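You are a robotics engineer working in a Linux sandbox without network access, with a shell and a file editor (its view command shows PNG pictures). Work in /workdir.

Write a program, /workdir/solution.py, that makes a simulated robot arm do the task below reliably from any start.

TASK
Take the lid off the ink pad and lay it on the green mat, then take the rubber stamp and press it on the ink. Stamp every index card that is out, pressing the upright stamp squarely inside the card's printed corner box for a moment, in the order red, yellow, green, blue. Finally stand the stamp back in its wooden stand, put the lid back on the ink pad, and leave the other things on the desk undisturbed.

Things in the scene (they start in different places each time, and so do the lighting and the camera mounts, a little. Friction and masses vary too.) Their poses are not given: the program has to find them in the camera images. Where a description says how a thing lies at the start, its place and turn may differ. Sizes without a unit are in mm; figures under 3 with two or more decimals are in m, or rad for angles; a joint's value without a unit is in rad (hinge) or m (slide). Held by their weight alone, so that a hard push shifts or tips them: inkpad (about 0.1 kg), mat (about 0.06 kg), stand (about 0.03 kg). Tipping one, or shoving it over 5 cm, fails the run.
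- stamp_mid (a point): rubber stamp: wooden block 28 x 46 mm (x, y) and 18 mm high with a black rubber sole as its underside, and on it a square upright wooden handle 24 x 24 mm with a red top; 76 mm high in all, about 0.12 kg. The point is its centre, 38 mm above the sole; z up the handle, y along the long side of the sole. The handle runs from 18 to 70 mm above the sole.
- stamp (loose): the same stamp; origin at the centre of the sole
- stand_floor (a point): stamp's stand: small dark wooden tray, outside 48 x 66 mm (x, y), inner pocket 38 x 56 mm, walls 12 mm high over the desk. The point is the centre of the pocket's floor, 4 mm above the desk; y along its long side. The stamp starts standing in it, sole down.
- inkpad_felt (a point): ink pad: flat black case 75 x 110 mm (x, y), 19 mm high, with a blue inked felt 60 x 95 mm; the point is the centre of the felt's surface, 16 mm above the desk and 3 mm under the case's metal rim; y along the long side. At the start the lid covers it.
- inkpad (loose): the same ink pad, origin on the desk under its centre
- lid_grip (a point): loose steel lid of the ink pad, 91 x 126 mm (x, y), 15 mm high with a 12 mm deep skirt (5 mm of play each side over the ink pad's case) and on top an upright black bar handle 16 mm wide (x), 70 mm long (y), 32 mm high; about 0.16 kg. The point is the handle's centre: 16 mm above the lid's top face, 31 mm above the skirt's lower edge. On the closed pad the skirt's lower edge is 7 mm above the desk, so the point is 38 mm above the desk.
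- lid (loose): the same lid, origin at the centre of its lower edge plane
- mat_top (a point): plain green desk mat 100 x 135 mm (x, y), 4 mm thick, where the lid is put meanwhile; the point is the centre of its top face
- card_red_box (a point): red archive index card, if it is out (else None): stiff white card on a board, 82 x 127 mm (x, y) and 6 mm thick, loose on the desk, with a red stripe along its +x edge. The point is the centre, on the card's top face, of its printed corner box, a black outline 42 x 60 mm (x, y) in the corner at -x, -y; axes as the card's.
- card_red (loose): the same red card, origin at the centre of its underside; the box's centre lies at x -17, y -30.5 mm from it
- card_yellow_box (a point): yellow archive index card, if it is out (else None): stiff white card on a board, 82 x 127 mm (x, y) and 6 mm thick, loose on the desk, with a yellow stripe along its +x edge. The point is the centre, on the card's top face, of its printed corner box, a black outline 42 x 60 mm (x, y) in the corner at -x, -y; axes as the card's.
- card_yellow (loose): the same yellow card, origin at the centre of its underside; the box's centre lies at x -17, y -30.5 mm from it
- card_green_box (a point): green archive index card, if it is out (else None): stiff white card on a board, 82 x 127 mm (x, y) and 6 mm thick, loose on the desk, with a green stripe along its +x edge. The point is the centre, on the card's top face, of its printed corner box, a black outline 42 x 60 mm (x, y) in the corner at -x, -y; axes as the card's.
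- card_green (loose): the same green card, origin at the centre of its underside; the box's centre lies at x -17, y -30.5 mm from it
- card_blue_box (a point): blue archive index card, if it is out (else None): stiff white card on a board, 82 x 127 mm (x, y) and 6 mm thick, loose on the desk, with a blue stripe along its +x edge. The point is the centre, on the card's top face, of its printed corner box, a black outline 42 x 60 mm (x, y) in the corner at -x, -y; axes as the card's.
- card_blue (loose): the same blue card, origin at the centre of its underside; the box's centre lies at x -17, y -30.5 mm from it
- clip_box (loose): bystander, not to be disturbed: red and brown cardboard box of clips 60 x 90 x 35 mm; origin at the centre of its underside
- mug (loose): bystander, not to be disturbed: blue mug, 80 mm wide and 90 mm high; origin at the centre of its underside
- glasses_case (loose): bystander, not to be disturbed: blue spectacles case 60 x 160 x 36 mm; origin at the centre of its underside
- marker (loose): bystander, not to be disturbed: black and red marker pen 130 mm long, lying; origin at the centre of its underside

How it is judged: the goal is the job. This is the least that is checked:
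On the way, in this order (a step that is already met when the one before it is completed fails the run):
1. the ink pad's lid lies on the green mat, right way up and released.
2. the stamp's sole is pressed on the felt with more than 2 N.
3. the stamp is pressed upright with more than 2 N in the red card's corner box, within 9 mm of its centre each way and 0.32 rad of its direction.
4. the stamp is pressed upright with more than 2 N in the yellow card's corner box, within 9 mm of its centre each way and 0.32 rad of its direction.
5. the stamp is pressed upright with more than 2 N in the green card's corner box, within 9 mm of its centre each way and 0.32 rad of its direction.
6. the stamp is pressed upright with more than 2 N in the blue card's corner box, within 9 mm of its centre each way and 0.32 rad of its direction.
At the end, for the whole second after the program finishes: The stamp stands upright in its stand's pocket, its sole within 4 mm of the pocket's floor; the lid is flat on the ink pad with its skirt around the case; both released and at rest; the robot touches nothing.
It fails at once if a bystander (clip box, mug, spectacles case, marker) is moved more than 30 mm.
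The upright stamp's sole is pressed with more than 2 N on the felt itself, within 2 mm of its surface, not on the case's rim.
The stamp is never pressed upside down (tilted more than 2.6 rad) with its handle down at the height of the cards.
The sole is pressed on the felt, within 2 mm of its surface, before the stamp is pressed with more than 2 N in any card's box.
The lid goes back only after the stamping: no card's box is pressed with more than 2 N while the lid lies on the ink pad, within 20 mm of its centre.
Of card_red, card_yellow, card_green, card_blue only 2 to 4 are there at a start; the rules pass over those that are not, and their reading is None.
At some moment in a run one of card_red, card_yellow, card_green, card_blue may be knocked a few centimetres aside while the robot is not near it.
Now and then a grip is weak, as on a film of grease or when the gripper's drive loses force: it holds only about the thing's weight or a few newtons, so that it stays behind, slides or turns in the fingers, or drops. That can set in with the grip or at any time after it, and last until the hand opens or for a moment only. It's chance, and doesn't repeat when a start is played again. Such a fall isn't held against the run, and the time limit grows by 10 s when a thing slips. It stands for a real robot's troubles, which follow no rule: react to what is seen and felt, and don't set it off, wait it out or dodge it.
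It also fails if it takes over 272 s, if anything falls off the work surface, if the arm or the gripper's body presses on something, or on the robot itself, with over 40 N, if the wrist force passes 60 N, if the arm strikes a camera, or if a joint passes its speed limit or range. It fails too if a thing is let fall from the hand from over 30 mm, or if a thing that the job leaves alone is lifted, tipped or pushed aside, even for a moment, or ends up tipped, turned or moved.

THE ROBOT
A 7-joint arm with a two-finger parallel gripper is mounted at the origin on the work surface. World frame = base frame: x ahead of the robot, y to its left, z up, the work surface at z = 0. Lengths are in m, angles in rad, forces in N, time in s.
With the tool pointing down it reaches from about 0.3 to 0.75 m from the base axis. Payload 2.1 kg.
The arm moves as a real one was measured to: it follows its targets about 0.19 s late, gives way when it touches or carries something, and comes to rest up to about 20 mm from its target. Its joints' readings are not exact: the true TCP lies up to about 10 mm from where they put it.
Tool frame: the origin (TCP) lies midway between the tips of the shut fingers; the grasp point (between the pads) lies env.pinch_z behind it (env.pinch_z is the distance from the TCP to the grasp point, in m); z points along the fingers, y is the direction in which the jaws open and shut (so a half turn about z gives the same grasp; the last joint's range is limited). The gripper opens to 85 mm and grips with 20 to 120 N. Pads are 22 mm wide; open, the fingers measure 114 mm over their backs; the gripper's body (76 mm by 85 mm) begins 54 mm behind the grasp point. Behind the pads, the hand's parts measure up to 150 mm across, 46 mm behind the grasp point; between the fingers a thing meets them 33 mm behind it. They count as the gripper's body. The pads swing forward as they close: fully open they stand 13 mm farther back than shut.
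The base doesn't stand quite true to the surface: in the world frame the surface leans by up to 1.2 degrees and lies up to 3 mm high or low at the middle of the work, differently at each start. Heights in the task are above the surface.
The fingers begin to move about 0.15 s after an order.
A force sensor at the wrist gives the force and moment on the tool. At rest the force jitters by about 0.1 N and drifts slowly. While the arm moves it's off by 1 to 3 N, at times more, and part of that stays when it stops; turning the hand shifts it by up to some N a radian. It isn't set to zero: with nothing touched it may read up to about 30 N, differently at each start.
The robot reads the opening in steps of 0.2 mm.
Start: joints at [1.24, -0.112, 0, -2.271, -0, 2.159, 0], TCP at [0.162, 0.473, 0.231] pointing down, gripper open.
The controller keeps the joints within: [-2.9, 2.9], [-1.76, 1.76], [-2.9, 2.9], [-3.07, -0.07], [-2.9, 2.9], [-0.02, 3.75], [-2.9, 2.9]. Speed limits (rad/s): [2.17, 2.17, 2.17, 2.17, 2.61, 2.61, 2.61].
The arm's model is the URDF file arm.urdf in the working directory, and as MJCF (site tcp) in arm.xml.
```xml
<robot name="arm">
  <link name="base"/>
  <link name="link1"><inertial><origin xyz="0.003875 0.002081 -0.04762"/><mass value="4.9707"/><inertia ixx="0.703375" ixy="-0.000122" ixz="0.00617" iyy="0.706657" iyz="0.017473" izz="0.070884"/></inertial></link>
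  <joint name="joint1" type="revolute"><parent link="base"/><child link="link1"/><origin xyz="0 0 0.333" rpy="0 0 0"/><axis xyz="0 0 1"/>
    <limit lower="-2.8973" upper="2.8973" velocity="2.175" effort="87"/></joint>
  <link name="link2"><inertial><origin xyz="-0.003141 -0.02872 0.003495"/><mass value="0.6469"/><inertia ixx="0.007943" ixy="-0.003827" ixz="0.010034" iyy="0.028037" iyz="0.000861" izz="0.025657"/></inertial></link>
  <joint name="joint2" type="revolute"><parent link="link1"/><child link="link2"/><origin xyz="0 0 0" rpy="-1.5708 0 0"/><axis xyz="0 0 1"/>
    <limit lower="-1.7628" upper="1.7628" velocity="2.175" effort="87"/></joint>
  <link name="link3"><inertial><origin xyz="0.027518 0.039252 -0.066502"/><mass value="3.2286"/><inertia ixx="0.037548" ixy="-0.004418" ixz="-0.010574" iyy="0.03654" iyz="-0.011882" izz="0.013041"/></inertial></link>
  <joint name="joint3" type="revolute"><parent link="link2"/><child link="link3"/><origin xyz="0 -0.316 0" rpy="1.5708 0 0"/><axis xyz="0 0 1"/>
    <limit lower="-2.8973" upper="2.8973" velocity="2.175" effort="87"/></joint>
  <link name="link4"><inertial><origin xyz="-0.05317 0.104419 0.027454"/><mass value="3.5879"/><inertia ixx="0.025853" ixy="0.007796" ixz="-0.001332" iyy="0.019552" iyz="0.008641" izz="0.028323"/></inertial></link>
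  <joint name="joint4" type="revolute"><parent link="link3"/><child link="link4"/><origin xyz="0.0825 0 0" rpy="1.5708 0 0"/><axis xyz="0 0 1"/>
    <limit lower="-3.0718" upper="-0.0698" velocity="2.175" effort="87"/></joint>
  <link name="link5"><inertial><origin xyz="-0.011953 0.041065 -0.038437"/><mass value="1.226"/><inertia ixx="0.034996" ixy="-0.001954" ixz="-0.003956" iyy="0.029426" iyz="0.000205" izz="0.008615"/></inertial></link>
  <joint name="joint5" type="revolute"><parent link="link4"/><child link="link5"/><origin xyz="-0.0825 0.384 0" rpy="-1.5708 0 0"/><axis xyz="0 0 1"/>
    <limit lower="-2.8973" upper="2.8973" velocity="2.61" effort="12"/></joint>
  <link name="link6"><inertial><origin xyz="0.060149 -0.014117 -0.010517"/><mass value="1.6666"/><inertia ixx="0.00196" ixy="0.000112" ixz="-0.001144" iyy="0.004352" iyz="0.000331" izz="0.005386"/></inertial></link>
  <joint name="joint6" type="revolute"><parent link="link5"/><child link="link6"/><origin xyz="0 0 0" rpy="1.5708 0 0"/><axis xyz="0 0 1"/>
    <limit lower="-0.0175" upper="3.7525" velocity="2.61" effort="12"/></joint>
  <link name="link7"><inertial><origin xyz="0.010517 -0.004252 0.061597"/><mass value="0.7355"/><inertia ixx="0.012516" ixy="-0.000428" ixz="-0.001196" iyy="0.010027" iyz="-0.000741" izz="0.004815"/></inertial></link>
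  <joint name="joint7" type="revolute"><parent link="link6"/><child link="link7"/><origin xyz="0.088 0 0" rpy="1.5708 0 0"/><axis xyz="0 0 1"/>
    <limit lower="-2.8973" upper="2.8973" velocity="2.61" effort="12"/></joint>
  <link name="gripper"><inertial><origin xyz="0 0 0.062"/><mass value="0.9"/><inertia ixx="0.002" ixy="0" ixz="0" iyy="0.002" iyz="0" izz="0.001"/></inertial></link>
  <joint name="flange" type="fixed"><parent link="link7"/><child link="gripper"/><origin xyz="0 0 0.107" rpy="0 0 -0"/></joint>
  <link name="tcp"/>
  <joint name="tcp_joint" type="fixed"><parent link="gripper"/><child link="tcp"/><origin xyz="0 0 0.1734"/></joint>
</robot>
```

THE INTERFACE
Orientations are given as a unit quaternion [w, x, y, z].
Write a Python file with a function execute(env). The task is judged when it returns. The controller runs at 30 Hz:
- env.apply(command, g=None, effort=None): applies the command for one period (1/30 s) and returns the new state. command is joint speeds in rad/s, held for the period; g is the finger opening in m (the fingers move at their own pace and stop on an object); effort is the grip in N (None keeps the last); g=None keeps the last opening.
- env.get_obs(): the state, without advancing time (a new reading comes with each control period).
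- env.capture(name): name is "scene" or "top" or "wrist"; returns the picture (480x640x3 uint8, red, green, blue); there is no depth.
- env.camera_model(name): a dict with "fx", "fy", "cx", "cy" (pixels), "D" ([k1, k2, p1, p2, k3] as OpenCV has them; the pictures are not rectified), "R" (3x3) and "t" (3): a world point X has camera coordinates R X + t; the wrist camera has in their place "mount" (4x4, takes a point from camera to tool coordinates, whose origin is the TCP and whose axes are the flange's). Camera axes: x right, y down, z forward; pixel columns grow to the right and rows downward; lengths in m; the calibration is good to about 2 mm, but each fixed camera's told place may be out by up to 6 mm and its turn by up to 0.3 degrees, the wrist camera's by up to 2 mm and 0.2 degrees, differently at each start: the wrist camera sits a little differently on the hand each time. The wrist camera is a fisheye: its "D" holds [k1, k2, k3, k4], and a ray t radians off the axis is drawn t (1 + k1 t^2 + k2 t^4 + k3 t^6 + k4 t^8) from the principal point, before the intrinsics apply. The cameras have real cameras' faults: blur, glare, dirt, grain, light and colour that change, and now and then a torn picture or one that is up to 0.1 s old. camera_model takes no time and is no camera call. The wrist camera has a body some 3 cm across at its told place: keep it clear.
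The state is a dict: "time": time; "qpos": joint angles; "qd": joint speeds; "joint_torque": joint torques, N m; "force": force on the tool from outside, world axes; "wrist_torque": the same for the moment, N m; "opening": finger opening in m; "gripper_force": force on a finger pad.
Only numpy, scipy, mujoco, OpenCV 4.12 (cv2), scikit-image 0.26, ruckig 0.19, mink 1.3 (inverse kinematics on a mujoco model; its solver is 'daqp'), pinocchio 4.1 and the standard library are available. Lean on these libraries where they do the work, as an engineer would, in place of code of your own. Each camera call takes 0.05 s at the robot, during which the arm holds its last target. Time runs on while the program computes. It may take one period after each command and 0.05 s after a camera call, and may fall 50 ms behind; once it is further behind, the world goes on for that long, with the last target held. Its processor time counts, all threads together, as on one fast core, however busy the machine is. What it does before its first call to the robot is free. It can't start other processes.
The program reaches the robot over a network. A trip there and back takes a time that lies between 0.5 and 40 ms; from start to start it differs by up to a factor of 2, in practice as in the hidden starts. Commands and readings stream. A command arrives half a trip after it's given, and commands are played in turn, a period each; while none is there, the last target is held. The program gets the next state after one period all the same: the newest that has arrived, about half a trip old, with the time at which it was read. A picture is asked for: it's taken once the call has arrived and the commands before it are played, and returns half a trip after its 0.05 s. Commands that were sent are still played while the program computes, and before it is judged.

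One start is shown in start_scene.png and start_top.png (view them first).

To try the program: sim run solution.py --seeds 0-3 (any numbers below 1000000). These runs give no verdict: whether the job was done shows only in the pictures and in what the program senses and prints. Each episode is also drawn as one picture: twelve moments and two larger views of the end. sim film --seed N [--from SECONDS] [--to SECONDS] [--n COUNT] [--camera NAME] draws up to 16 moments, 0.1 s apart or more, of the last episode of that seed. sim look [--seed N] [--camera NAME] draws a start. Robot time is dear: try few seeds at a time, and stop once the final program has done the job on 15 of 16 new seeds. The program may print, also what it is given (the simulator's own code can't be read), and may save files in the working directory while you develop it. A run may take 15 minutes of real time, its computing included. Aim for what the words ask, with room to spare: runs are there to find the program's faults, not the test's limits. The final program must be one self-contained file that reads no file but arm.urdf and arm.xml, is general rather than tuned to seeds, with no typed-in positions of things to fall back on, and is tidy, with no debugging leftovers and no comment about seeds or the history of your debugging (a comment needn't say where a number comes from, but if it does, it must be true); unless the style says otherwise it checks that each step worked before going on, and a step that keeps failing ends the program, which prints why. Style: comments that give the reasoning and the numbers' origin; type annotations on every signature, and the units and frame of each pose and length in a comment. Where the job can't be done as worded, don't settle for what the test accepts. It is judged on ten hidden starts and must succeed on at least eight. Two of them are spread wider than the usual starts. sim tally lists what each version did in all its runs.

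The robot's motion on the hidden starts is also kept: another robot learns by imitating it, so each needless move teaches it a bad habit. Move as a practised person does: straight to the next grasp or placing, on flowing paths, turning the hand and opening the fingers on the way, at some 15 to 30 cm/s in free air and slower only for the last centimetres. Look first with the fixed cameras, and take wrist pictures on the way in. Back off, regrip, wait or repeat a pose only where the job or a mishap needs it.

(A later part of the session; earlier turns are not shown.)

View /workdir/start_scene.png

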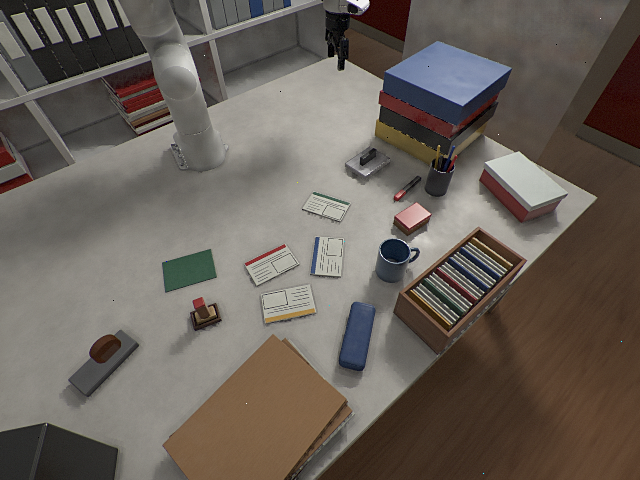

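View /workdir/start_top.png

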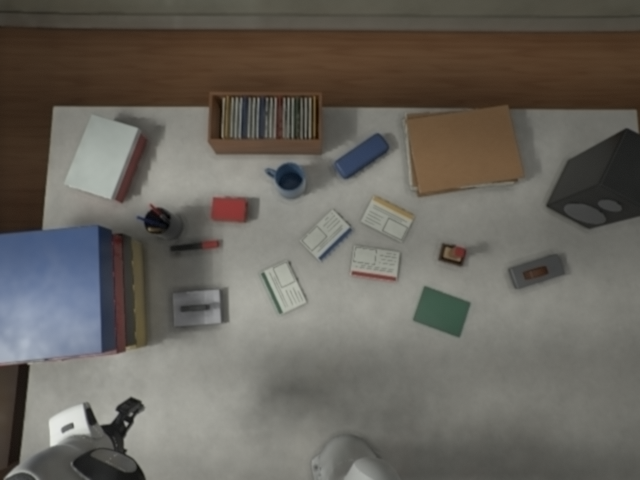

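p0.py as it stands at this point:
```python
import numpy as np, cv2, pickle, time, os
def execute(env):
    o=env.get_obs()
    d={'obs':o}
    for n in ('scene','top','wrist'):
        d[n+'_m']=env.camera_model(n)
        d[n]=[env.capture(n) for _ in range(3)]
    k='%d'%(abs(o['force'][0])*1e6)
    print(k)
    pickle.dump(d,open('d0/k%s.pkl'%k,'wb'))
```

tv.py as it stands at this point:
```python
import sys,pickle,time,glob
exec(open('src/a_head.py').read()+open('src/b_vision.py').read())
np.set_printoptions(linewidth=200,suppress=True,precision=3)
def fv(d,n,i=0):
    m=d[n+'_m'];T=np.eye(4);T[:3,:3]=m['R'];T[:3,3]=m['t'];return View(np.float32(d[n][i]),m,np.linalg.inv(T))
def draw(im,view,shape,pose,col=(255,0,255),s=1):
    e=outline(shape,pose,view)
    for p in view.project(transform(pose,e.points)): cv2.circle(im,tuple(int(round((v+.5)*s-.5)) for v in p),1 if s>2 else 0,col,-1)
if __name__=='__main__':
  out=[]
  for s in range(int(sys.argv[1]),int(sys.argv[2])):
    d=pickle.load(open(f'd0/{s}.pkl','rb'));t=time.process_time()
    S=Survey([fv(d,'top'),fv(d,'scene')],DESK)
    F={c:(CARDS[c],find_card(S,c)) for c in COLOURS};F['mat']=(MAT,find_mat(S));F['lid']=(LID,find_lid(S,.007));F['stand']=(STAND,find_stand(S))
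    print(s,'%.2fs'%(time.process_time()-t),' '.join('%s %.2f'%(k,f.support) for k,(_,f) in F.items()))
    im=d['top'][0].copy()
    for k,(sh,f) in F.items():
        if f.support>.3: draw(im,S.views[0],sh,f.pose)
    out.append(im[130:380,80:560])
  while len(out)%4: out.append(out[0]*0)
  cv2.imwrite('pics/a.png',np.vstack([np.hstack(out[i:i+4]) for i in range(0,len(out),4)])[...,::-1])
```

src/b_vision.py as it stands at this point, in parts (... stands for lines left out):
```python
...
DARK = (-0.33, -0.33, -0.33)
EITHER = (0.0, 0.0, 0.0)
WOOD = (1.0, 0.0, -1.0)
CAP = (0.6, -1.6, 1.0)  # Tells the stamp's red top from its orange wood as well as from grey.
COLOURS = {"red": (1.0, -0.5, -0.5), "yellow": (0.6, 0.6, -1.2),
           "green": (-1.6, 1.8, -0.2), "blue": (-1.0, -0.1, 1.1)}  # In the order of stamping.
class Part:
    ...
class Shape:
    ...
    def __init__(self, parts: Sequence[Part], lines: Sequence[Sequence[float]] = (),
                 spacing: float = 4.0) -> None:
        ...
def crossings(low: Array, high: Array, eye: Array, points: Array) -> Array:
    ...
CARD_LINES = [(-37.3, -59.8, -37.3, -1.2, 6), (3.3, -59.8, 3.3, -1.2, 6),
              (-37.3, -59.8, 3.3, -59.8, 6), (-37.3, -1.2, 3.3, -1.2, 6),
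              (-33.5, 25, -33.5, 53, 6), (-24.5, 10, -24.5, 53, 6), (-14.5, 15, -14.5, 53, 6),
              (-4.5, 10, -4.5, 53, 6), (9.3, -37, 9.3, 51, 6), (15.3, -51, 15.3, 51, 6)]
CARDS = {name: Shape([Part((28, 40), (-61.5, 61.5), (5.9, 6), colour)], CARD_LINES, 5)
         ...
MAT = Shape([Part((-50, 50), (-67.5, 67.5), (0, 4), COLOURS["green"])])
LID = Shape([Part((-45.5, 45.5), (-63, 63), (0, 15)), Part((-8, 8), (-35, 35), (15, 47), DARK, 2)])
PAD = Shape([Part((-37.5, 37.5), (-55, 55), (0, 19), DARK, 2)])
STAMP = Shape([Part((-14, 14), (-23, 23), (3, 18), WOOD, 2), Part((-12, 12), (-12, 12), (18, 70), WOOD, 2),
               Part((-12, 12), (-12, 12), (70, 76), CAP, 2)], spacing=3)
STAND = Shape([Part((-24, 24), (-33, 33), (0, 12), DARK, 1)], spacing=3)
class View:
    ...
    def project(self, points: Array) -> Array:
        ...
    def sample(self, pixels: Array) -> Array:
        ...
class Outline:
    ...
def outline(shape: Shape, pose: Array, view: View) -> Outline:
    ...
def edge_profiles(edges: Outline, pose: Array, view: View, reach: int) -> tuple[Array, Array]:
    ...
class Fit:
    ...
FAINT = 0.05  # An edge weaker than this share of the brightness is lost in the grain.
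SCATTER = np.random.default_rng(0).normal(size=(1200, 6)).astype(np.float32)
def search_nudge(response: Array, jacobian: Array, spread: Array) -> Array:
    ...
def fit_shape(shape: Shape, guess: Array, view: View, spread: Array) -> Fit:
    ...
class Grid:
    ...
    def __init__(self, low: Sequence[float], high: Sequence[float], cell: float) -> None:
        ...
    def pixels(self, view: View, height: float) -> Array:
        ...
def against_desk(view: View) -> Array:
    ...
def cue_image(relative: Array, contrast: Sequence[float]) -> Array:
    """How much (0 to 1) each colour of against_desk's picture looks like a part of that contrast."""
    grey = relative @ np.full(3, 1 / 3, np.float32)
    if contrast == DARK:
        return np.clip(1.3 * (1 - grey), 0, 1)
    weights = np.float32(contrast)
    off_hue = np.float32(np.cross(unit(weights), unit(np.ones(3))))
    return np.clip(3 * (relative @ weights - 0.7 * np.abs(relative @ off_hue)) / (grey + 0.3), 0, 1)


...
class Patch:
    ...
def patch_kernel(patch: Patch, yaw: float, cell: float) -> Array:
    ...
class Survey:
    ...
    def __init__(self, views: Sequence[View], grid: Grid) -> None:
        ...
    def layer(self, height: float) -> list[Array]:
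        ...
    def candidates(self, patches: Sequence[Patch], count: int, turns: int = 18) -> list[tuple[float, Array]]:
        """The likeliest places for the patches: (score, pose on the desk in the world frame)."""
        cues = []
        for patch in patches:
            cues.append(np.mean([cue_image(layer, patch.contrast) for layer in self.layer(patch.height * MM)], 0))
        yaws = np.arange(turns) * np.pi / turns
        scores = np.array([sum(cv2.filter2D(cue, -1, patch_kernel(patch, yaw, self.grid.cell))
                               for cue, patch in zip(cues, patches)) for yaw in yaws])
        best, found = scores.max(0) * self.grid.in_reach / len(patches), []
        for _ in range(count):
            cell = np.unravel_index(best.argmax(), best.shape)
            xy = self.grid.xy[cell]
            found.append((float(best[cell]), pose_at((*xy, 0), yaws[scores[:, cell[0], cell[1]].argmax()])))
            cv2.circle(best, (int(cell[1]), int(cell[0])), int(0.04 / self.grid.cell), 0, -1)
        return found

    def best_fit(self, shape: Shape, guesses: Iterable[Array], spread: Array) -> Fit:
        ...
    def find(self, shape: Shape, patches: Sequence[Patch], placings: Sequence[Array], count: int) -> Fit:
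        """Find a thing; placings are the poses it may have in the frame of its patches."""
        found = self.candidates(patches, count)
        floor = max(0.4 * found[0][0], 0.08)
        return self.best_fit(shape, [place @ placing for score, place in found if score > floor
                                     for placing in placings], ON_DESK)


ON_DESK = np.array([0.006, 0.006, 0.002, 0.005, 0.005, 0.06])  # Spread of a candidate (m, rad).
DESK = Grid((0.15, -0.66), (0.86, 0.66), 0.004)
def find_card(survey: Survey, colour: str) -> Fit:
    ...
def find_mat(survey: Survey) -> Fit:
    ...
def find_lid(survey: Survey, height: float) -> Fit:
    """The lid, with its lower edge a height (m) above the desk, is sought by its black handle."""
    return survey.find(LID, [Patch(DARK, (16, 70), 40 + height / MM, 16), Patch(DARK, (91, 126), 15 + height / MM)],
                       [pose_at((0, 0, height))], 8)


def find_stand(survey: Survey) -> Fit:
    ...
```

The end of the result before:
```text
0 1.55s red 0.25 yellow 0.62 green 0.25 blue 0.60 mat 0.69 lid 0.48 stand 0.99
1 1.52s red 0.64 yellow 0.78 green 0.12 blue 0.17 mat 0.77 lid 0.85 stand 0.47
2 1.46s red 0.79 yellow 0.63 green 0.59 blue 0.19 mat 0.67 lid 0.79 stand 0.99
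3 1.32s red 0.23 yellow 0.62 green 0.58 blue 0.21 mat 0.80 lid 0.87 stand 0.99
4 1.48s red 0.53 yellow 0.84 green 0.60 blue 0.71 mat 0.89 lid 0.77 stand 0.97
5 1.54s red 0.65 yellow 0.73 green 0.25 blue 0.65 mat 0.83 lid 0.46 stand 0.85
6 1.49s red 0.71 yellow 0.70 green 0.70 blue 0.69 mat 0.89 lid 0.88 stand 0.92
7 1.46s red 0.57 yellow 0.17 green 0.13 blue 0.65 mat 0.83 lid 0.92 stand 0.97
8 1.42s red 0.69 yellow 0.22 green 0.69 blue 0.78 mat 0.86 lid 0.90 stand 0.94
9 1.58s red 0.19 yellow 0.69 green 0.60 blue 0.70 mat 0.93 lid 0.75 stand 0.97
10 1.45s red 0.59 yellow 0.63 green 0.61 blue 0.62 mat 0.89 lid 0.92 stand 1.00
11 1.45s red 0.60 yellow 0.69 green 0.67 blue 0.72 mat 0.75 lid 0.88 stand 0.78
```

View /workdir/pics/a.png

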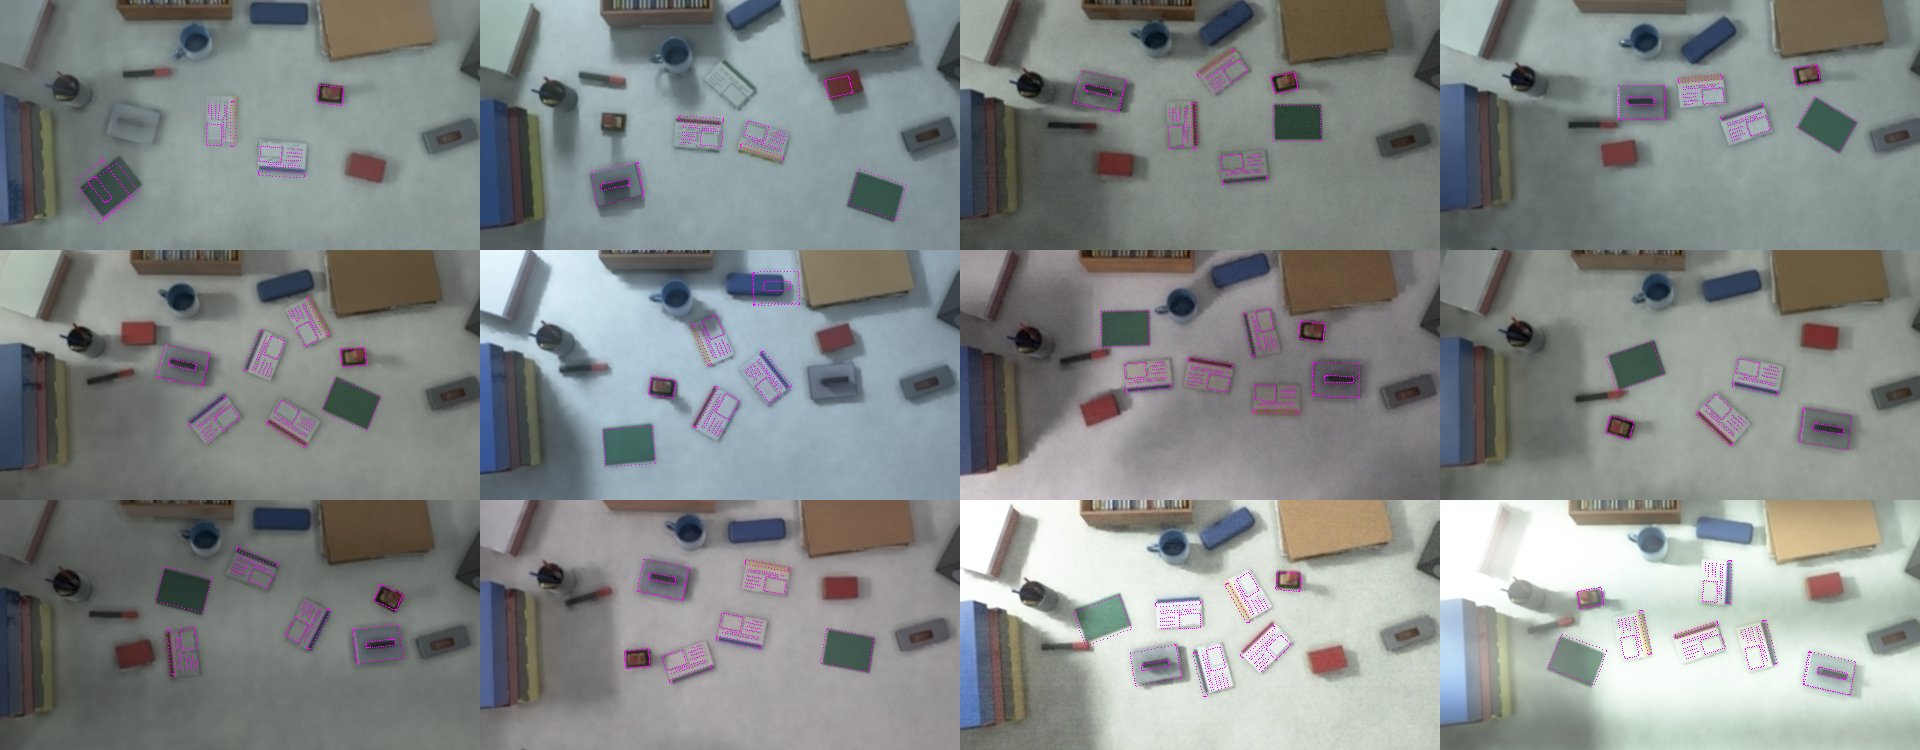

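```bash
cd /workdir; sim run p0.py --seeds 12-35 > log0.txt; python - <<'E'
import re,os
t=open('log0.txt').read()
for s,k in re.findall(r'seed (\d+):.*?printed:\s+(\d+)',t,re.S): os.rename(f'd0/k{k}.pkl',f'd0/{s}.pkl')
from tv import *
o=[]
for s in (0,1,5):
    d=pickle.load(open(f'd0/{s}.pkl','rb'));S=Survey([fv(d,'top'),fv(d,'scene')],DESK)
    for v in (0,1):
        l=S.layer(.047)[v];l2=S.layer(.006)[v]
        o.append(np.hstack([l*.8]+[np.dstack([c]*3) for c in(cue_image(l,DARK),cue_image(l2,COLOURS['green']),cue_image(l2,COLOURS['yellow']),cue_image(l2,COLOURS['blue']),cue_image(l2,COLOURS['red']))]))
cv2.imwrite('pics/a.png',np.vstack(o)[...,::-1]*255)
E
```

View /workdir/pics/a.png

```text
[ WARN:0@0.689] global loadsave.cpp:1063 imwrite_ Unsupported depth image for selected encoder is fallbacked to CV_8U.
```

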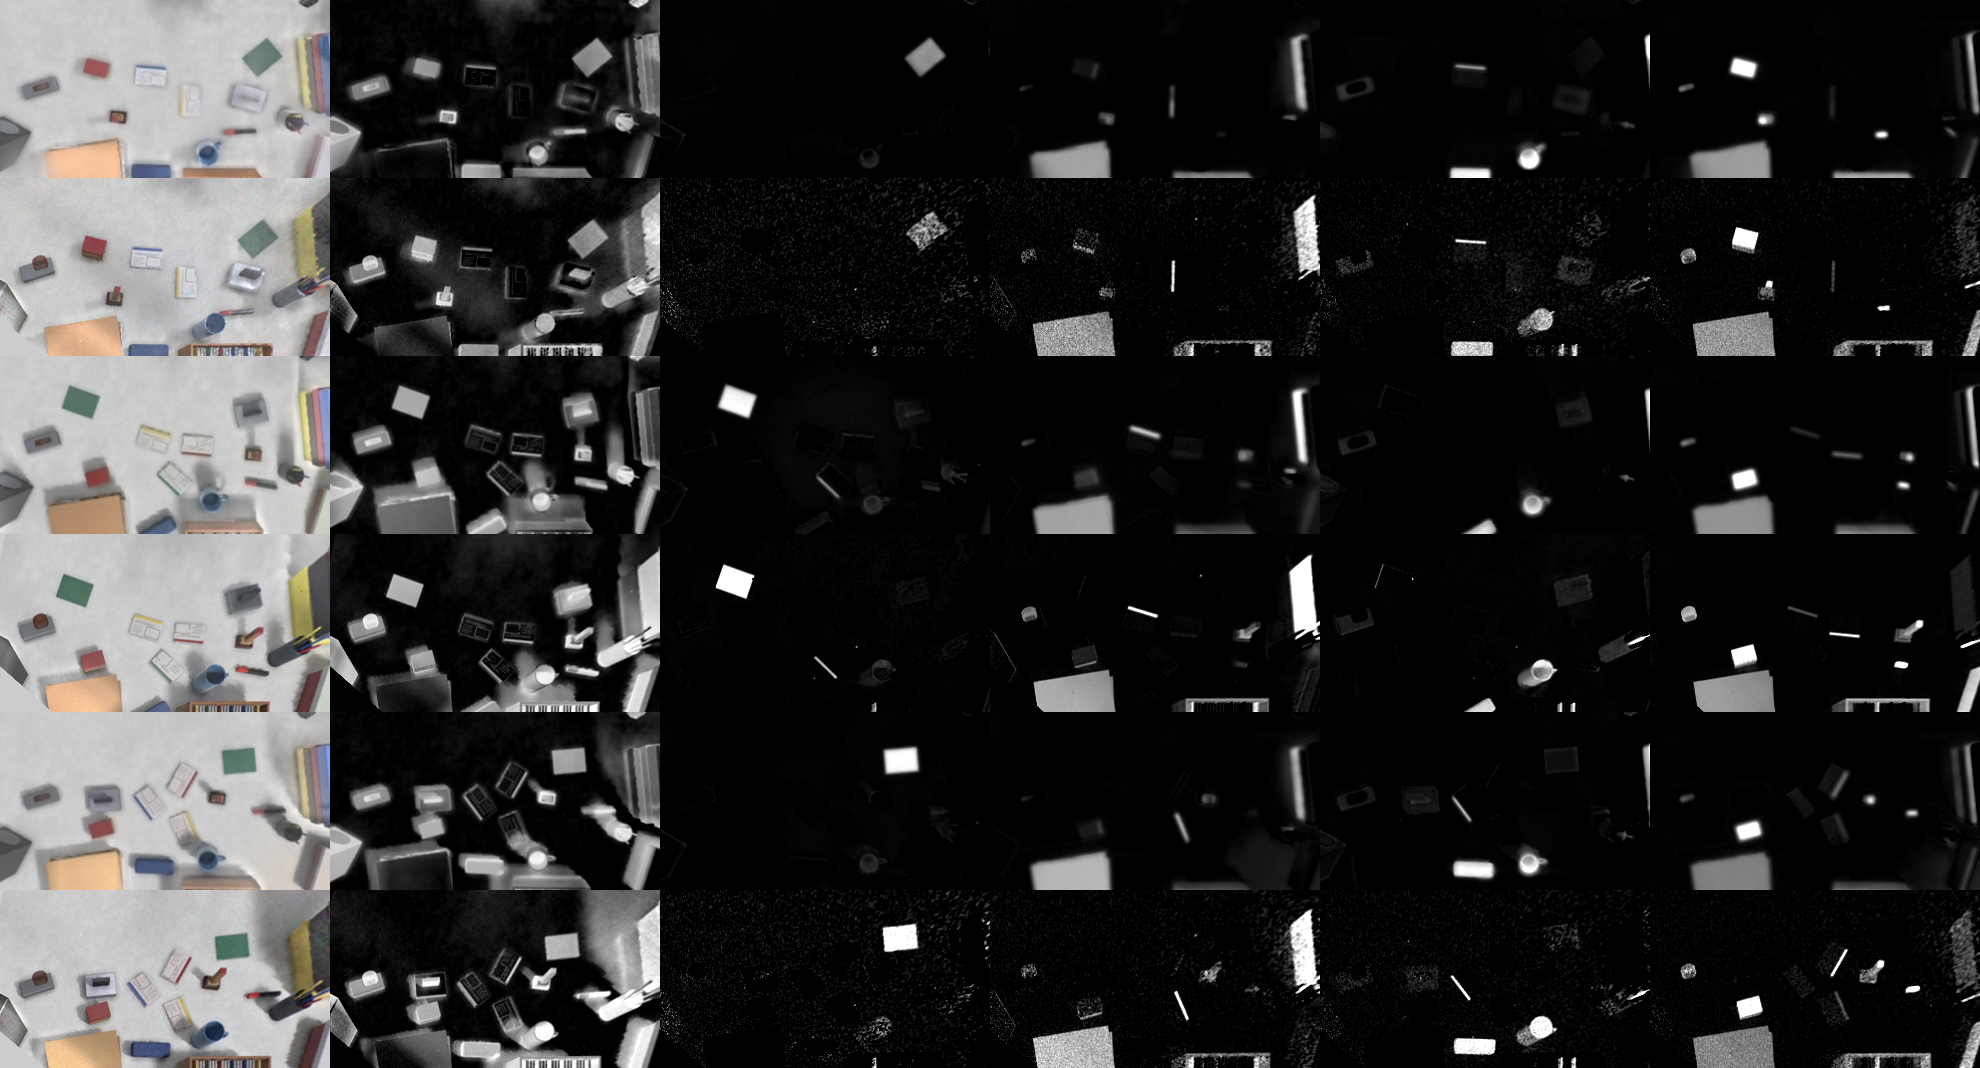

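```bash
cd /workdir; python - <<'E'
p='src/b_vision.py';s=open(p).read()
s=s.replace('''        return np.clip(1.3 * (1 - grey), 0, 1)
''','''        red, green, blue = cv2.split(relative)
        return np.clip(1.3 * (1 - np.maximum(np.maximum(red, green), blue)), 0, 1)
''').replace('''    grey = relative @ np.full(3, 1 / 3, np.float32)
    if contrast''','''    if contrast''').replace('''    weights = np.float32(contrast)
''','''    grey, weights = relative @ np.full(3, 1 / 3, np.float32), np.float32(contrast)
''')
s=s.replace('''            cues.append(np.mean([cue_image(layer, patch.contrast) for layer in self.layer(patch.height * MM)], 0))
''','''            # The top-hat takes out whatever is much broader than the patch.
            broad = np.ones((int((min(patch.size) + 22) * MM / self.grid.cell) | 1,) * 2, np.uint8)
            cues.append(np.mean([cv2.morphologyEx(cue_image(layer, patch.contrast), cv2.MORPH_TOPHAT, broad)
                                 for layer in self.layer(patch.height * MM)], 0))
''')
s=s.replace('''np.array([sum(cv2.filter2D(cue, -1, patch_kernel(patch, yaw, self.grid.cell))
                               for cue, patch in zip(cues, patches)) for yaw in yaws])
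        best, found = scores.max(0) * self.grid.in_reach / len(patches), []''','''np.array([np.prod([cv2.filter2D(cue, -1, patch_kernel(patch, yaw, self.grid.cell)).clip(0)
                                    for cue, patch in zip(cues, patches)], 0) for yaw in yaws])
        best, found = scores.max(0) ** (1 / len(patches)) * self.grid.in_reach, []''')
s=s.replace("floor = max(0.4 * found[0][0], 0.08)","floor = max(0.2 * found[0][0], 0.04)")
s=s.replace(", Patch(DARK, (91, 126), 15 + height / MM)]","]")
open(p,'w').write(s)
E
export OMP_NUM_THREADS=1; python tv.py 0 36
```

View /workdir/pics/a.png

```text
0 1.51s red 0.36 yellow 0.62 green 0.28 blue 0.60 mat 0.69 lid 0.82 stand 0.99
1 1.55s red 0.63 yellow 0.79 green 0.63 blue 0.21 mat 0.77 lid 0.34 stand 0.49
2 1.46s red 0.79 yellow 0.63 green 0.59 blue 0.22 mat 0.67 lid 0.78 stand 0.99
3 1.23s red 0.60 yellow 0.62 green 0.58 blue 0.18 mat 0.80 lid 0.87 stand 0.99
4 1.39s red 0.53 yellow 0.84 green 0.60 blue 0.71 mat 0.89 lid 0.75 stand 0.97
5 1.47s red 0.65 yellow 0.73 green 0.37 blue 0.65 mat 0.83 lid 0.68 stand 0.85
6 1.44s red 0.71 yellow 0.70 green 0.70 blue 0.69 mat 0.89 lid 0.86 stand 0.92
7 1.39s red 0.57 yellow 0.18 green 0.08 blue 0.65 mat 0.83 lid 0.88 stand 0.97
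8 1.35s red 0.69 yellow 0.25 green 0.69 blue 0.78 mat 0.86 lid 0.90 stand 0.94
9 1.41s red 0.14 yellow 0.69 green 0.60 blue 0.70 mat 0.93 lid 0.73 stand 0.97
10 1.32s red 0.59 yellow 0.63 green 0.61 blue 0.62 mat 0.89 lid 0.91 stand 1.00
11 1.29s red 0.60 yellow 0.69 green 0.68 blue 0.72 mat 0.75 lid 0.88 stand 0.78
12 1.38s red 0.24 yellow 0.63 green 0.15 blue 0.66 mat 0.95 lid 0.93 stand 0.90
13 1.27s red 0.72 yellow 0.74 green 0.60 blue 0.77 mat 0.86 lid 0.87 stand 0.83
14 1.25s red 0.72 yellow 0.33 green 0.62 blue 0.35 mat 0.75 lid 0.91 stand 0.90
15 1.30s red 0.65 yellow 0.64 green 0.66 blue 0.18 mat 0.87 lid 0.91 stand 0.97
16 1.35s red 0.61 yellow 0.61 green 0.70 blue 0.66 mat 0.76 lid 0.87 stand 0.86
17 1.44s red 0.81 yellow 0.65 green 0.57 blue 0.71 mat 0.75 lid 0.42 stand 0.52
18 1.40s red 0.66 yellow 0.80 green 0.77 blue 0.66 mat 0.97 lid 0.86 stand 0.97
19 1.22s red 0.52 yellow 0.19 green 0.46 blue 0.61 mat 0.92 lid 0.87 stand 0.98
20 1.36s red 0.61 yellow 0.61 green 0.15 blue 0.71 mat 0.66 lid 0.87 stand 0.85
21 1.44s red 0.72 yellow 0.70 green 0.11 blue 0.71 mat 0.97 lid 0.76 stand 0.95
22 1.46s red 0.70 yellow 0.58 green 0.69 blue 0.69 mat 0.66 lid 0.65 stand 0.93
23 1.49s red 0.73 yellow 0.73 green 0.56 blue 0.58 mat 0.90 lid 0.80 stand 0.77
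24 1.62s red 0.71 yellow 0.61 green 0.58 blue 0.70 mat 0.87 lid 0.39 stand 0.81
25 1.56s red 0.65 yellow 0.71 green 0.63 blue 0.23 mat 0.96 lid 0.37 stand 0.87
26 1.63s red 0.72 yellow 0.63 green 0.71 blue 0.69 mat 0.82 lid 0.37 stand 0.79
27 1.52s red 0.67 yellow 0.62 green 0.60 blue 0.67 mat 0.95 lid 0.75 stand 0.96
28 1.36s red 0.71 yellow 0.73 green 0.59 blue 0.16 mat 0.92 lid 0.89 stand 0.99
29 1.53s red 0.70 yellow 0.61 green 0.59 blue 0.73 mat 0.47 lid 0.80 stand 0.84
30 1.27s red 0.25 yellow 0.63 green 0.00 blue 0.66 mat 0.66 lid 0.87 stand 0.55
31 1.15s red 0.51 yellow 0.52 green 0.00 blue 0.66 mat 0.83 lid 0.90 stand 0.85
32 1.35s red 0.64 yellow 0.64 green 0.00 blue 0.19 mat 0.74 lid 0.84 stand 0.99
33 1.50s red 0.74 yellow 0.26 green 0.63 blue 0.61 mat 0.81 lid 0.79 stand 0.88
34 1.51s red 0.30 yellow 0.77 green 0.65 blue 0.62 mat 0.82 lid 0.75 stand 0.96
35 1.48s red 0.56 yellow 0.72 green 0.47 blue 0.81 mat 0.91 lid 0.93 stand 0.77
```

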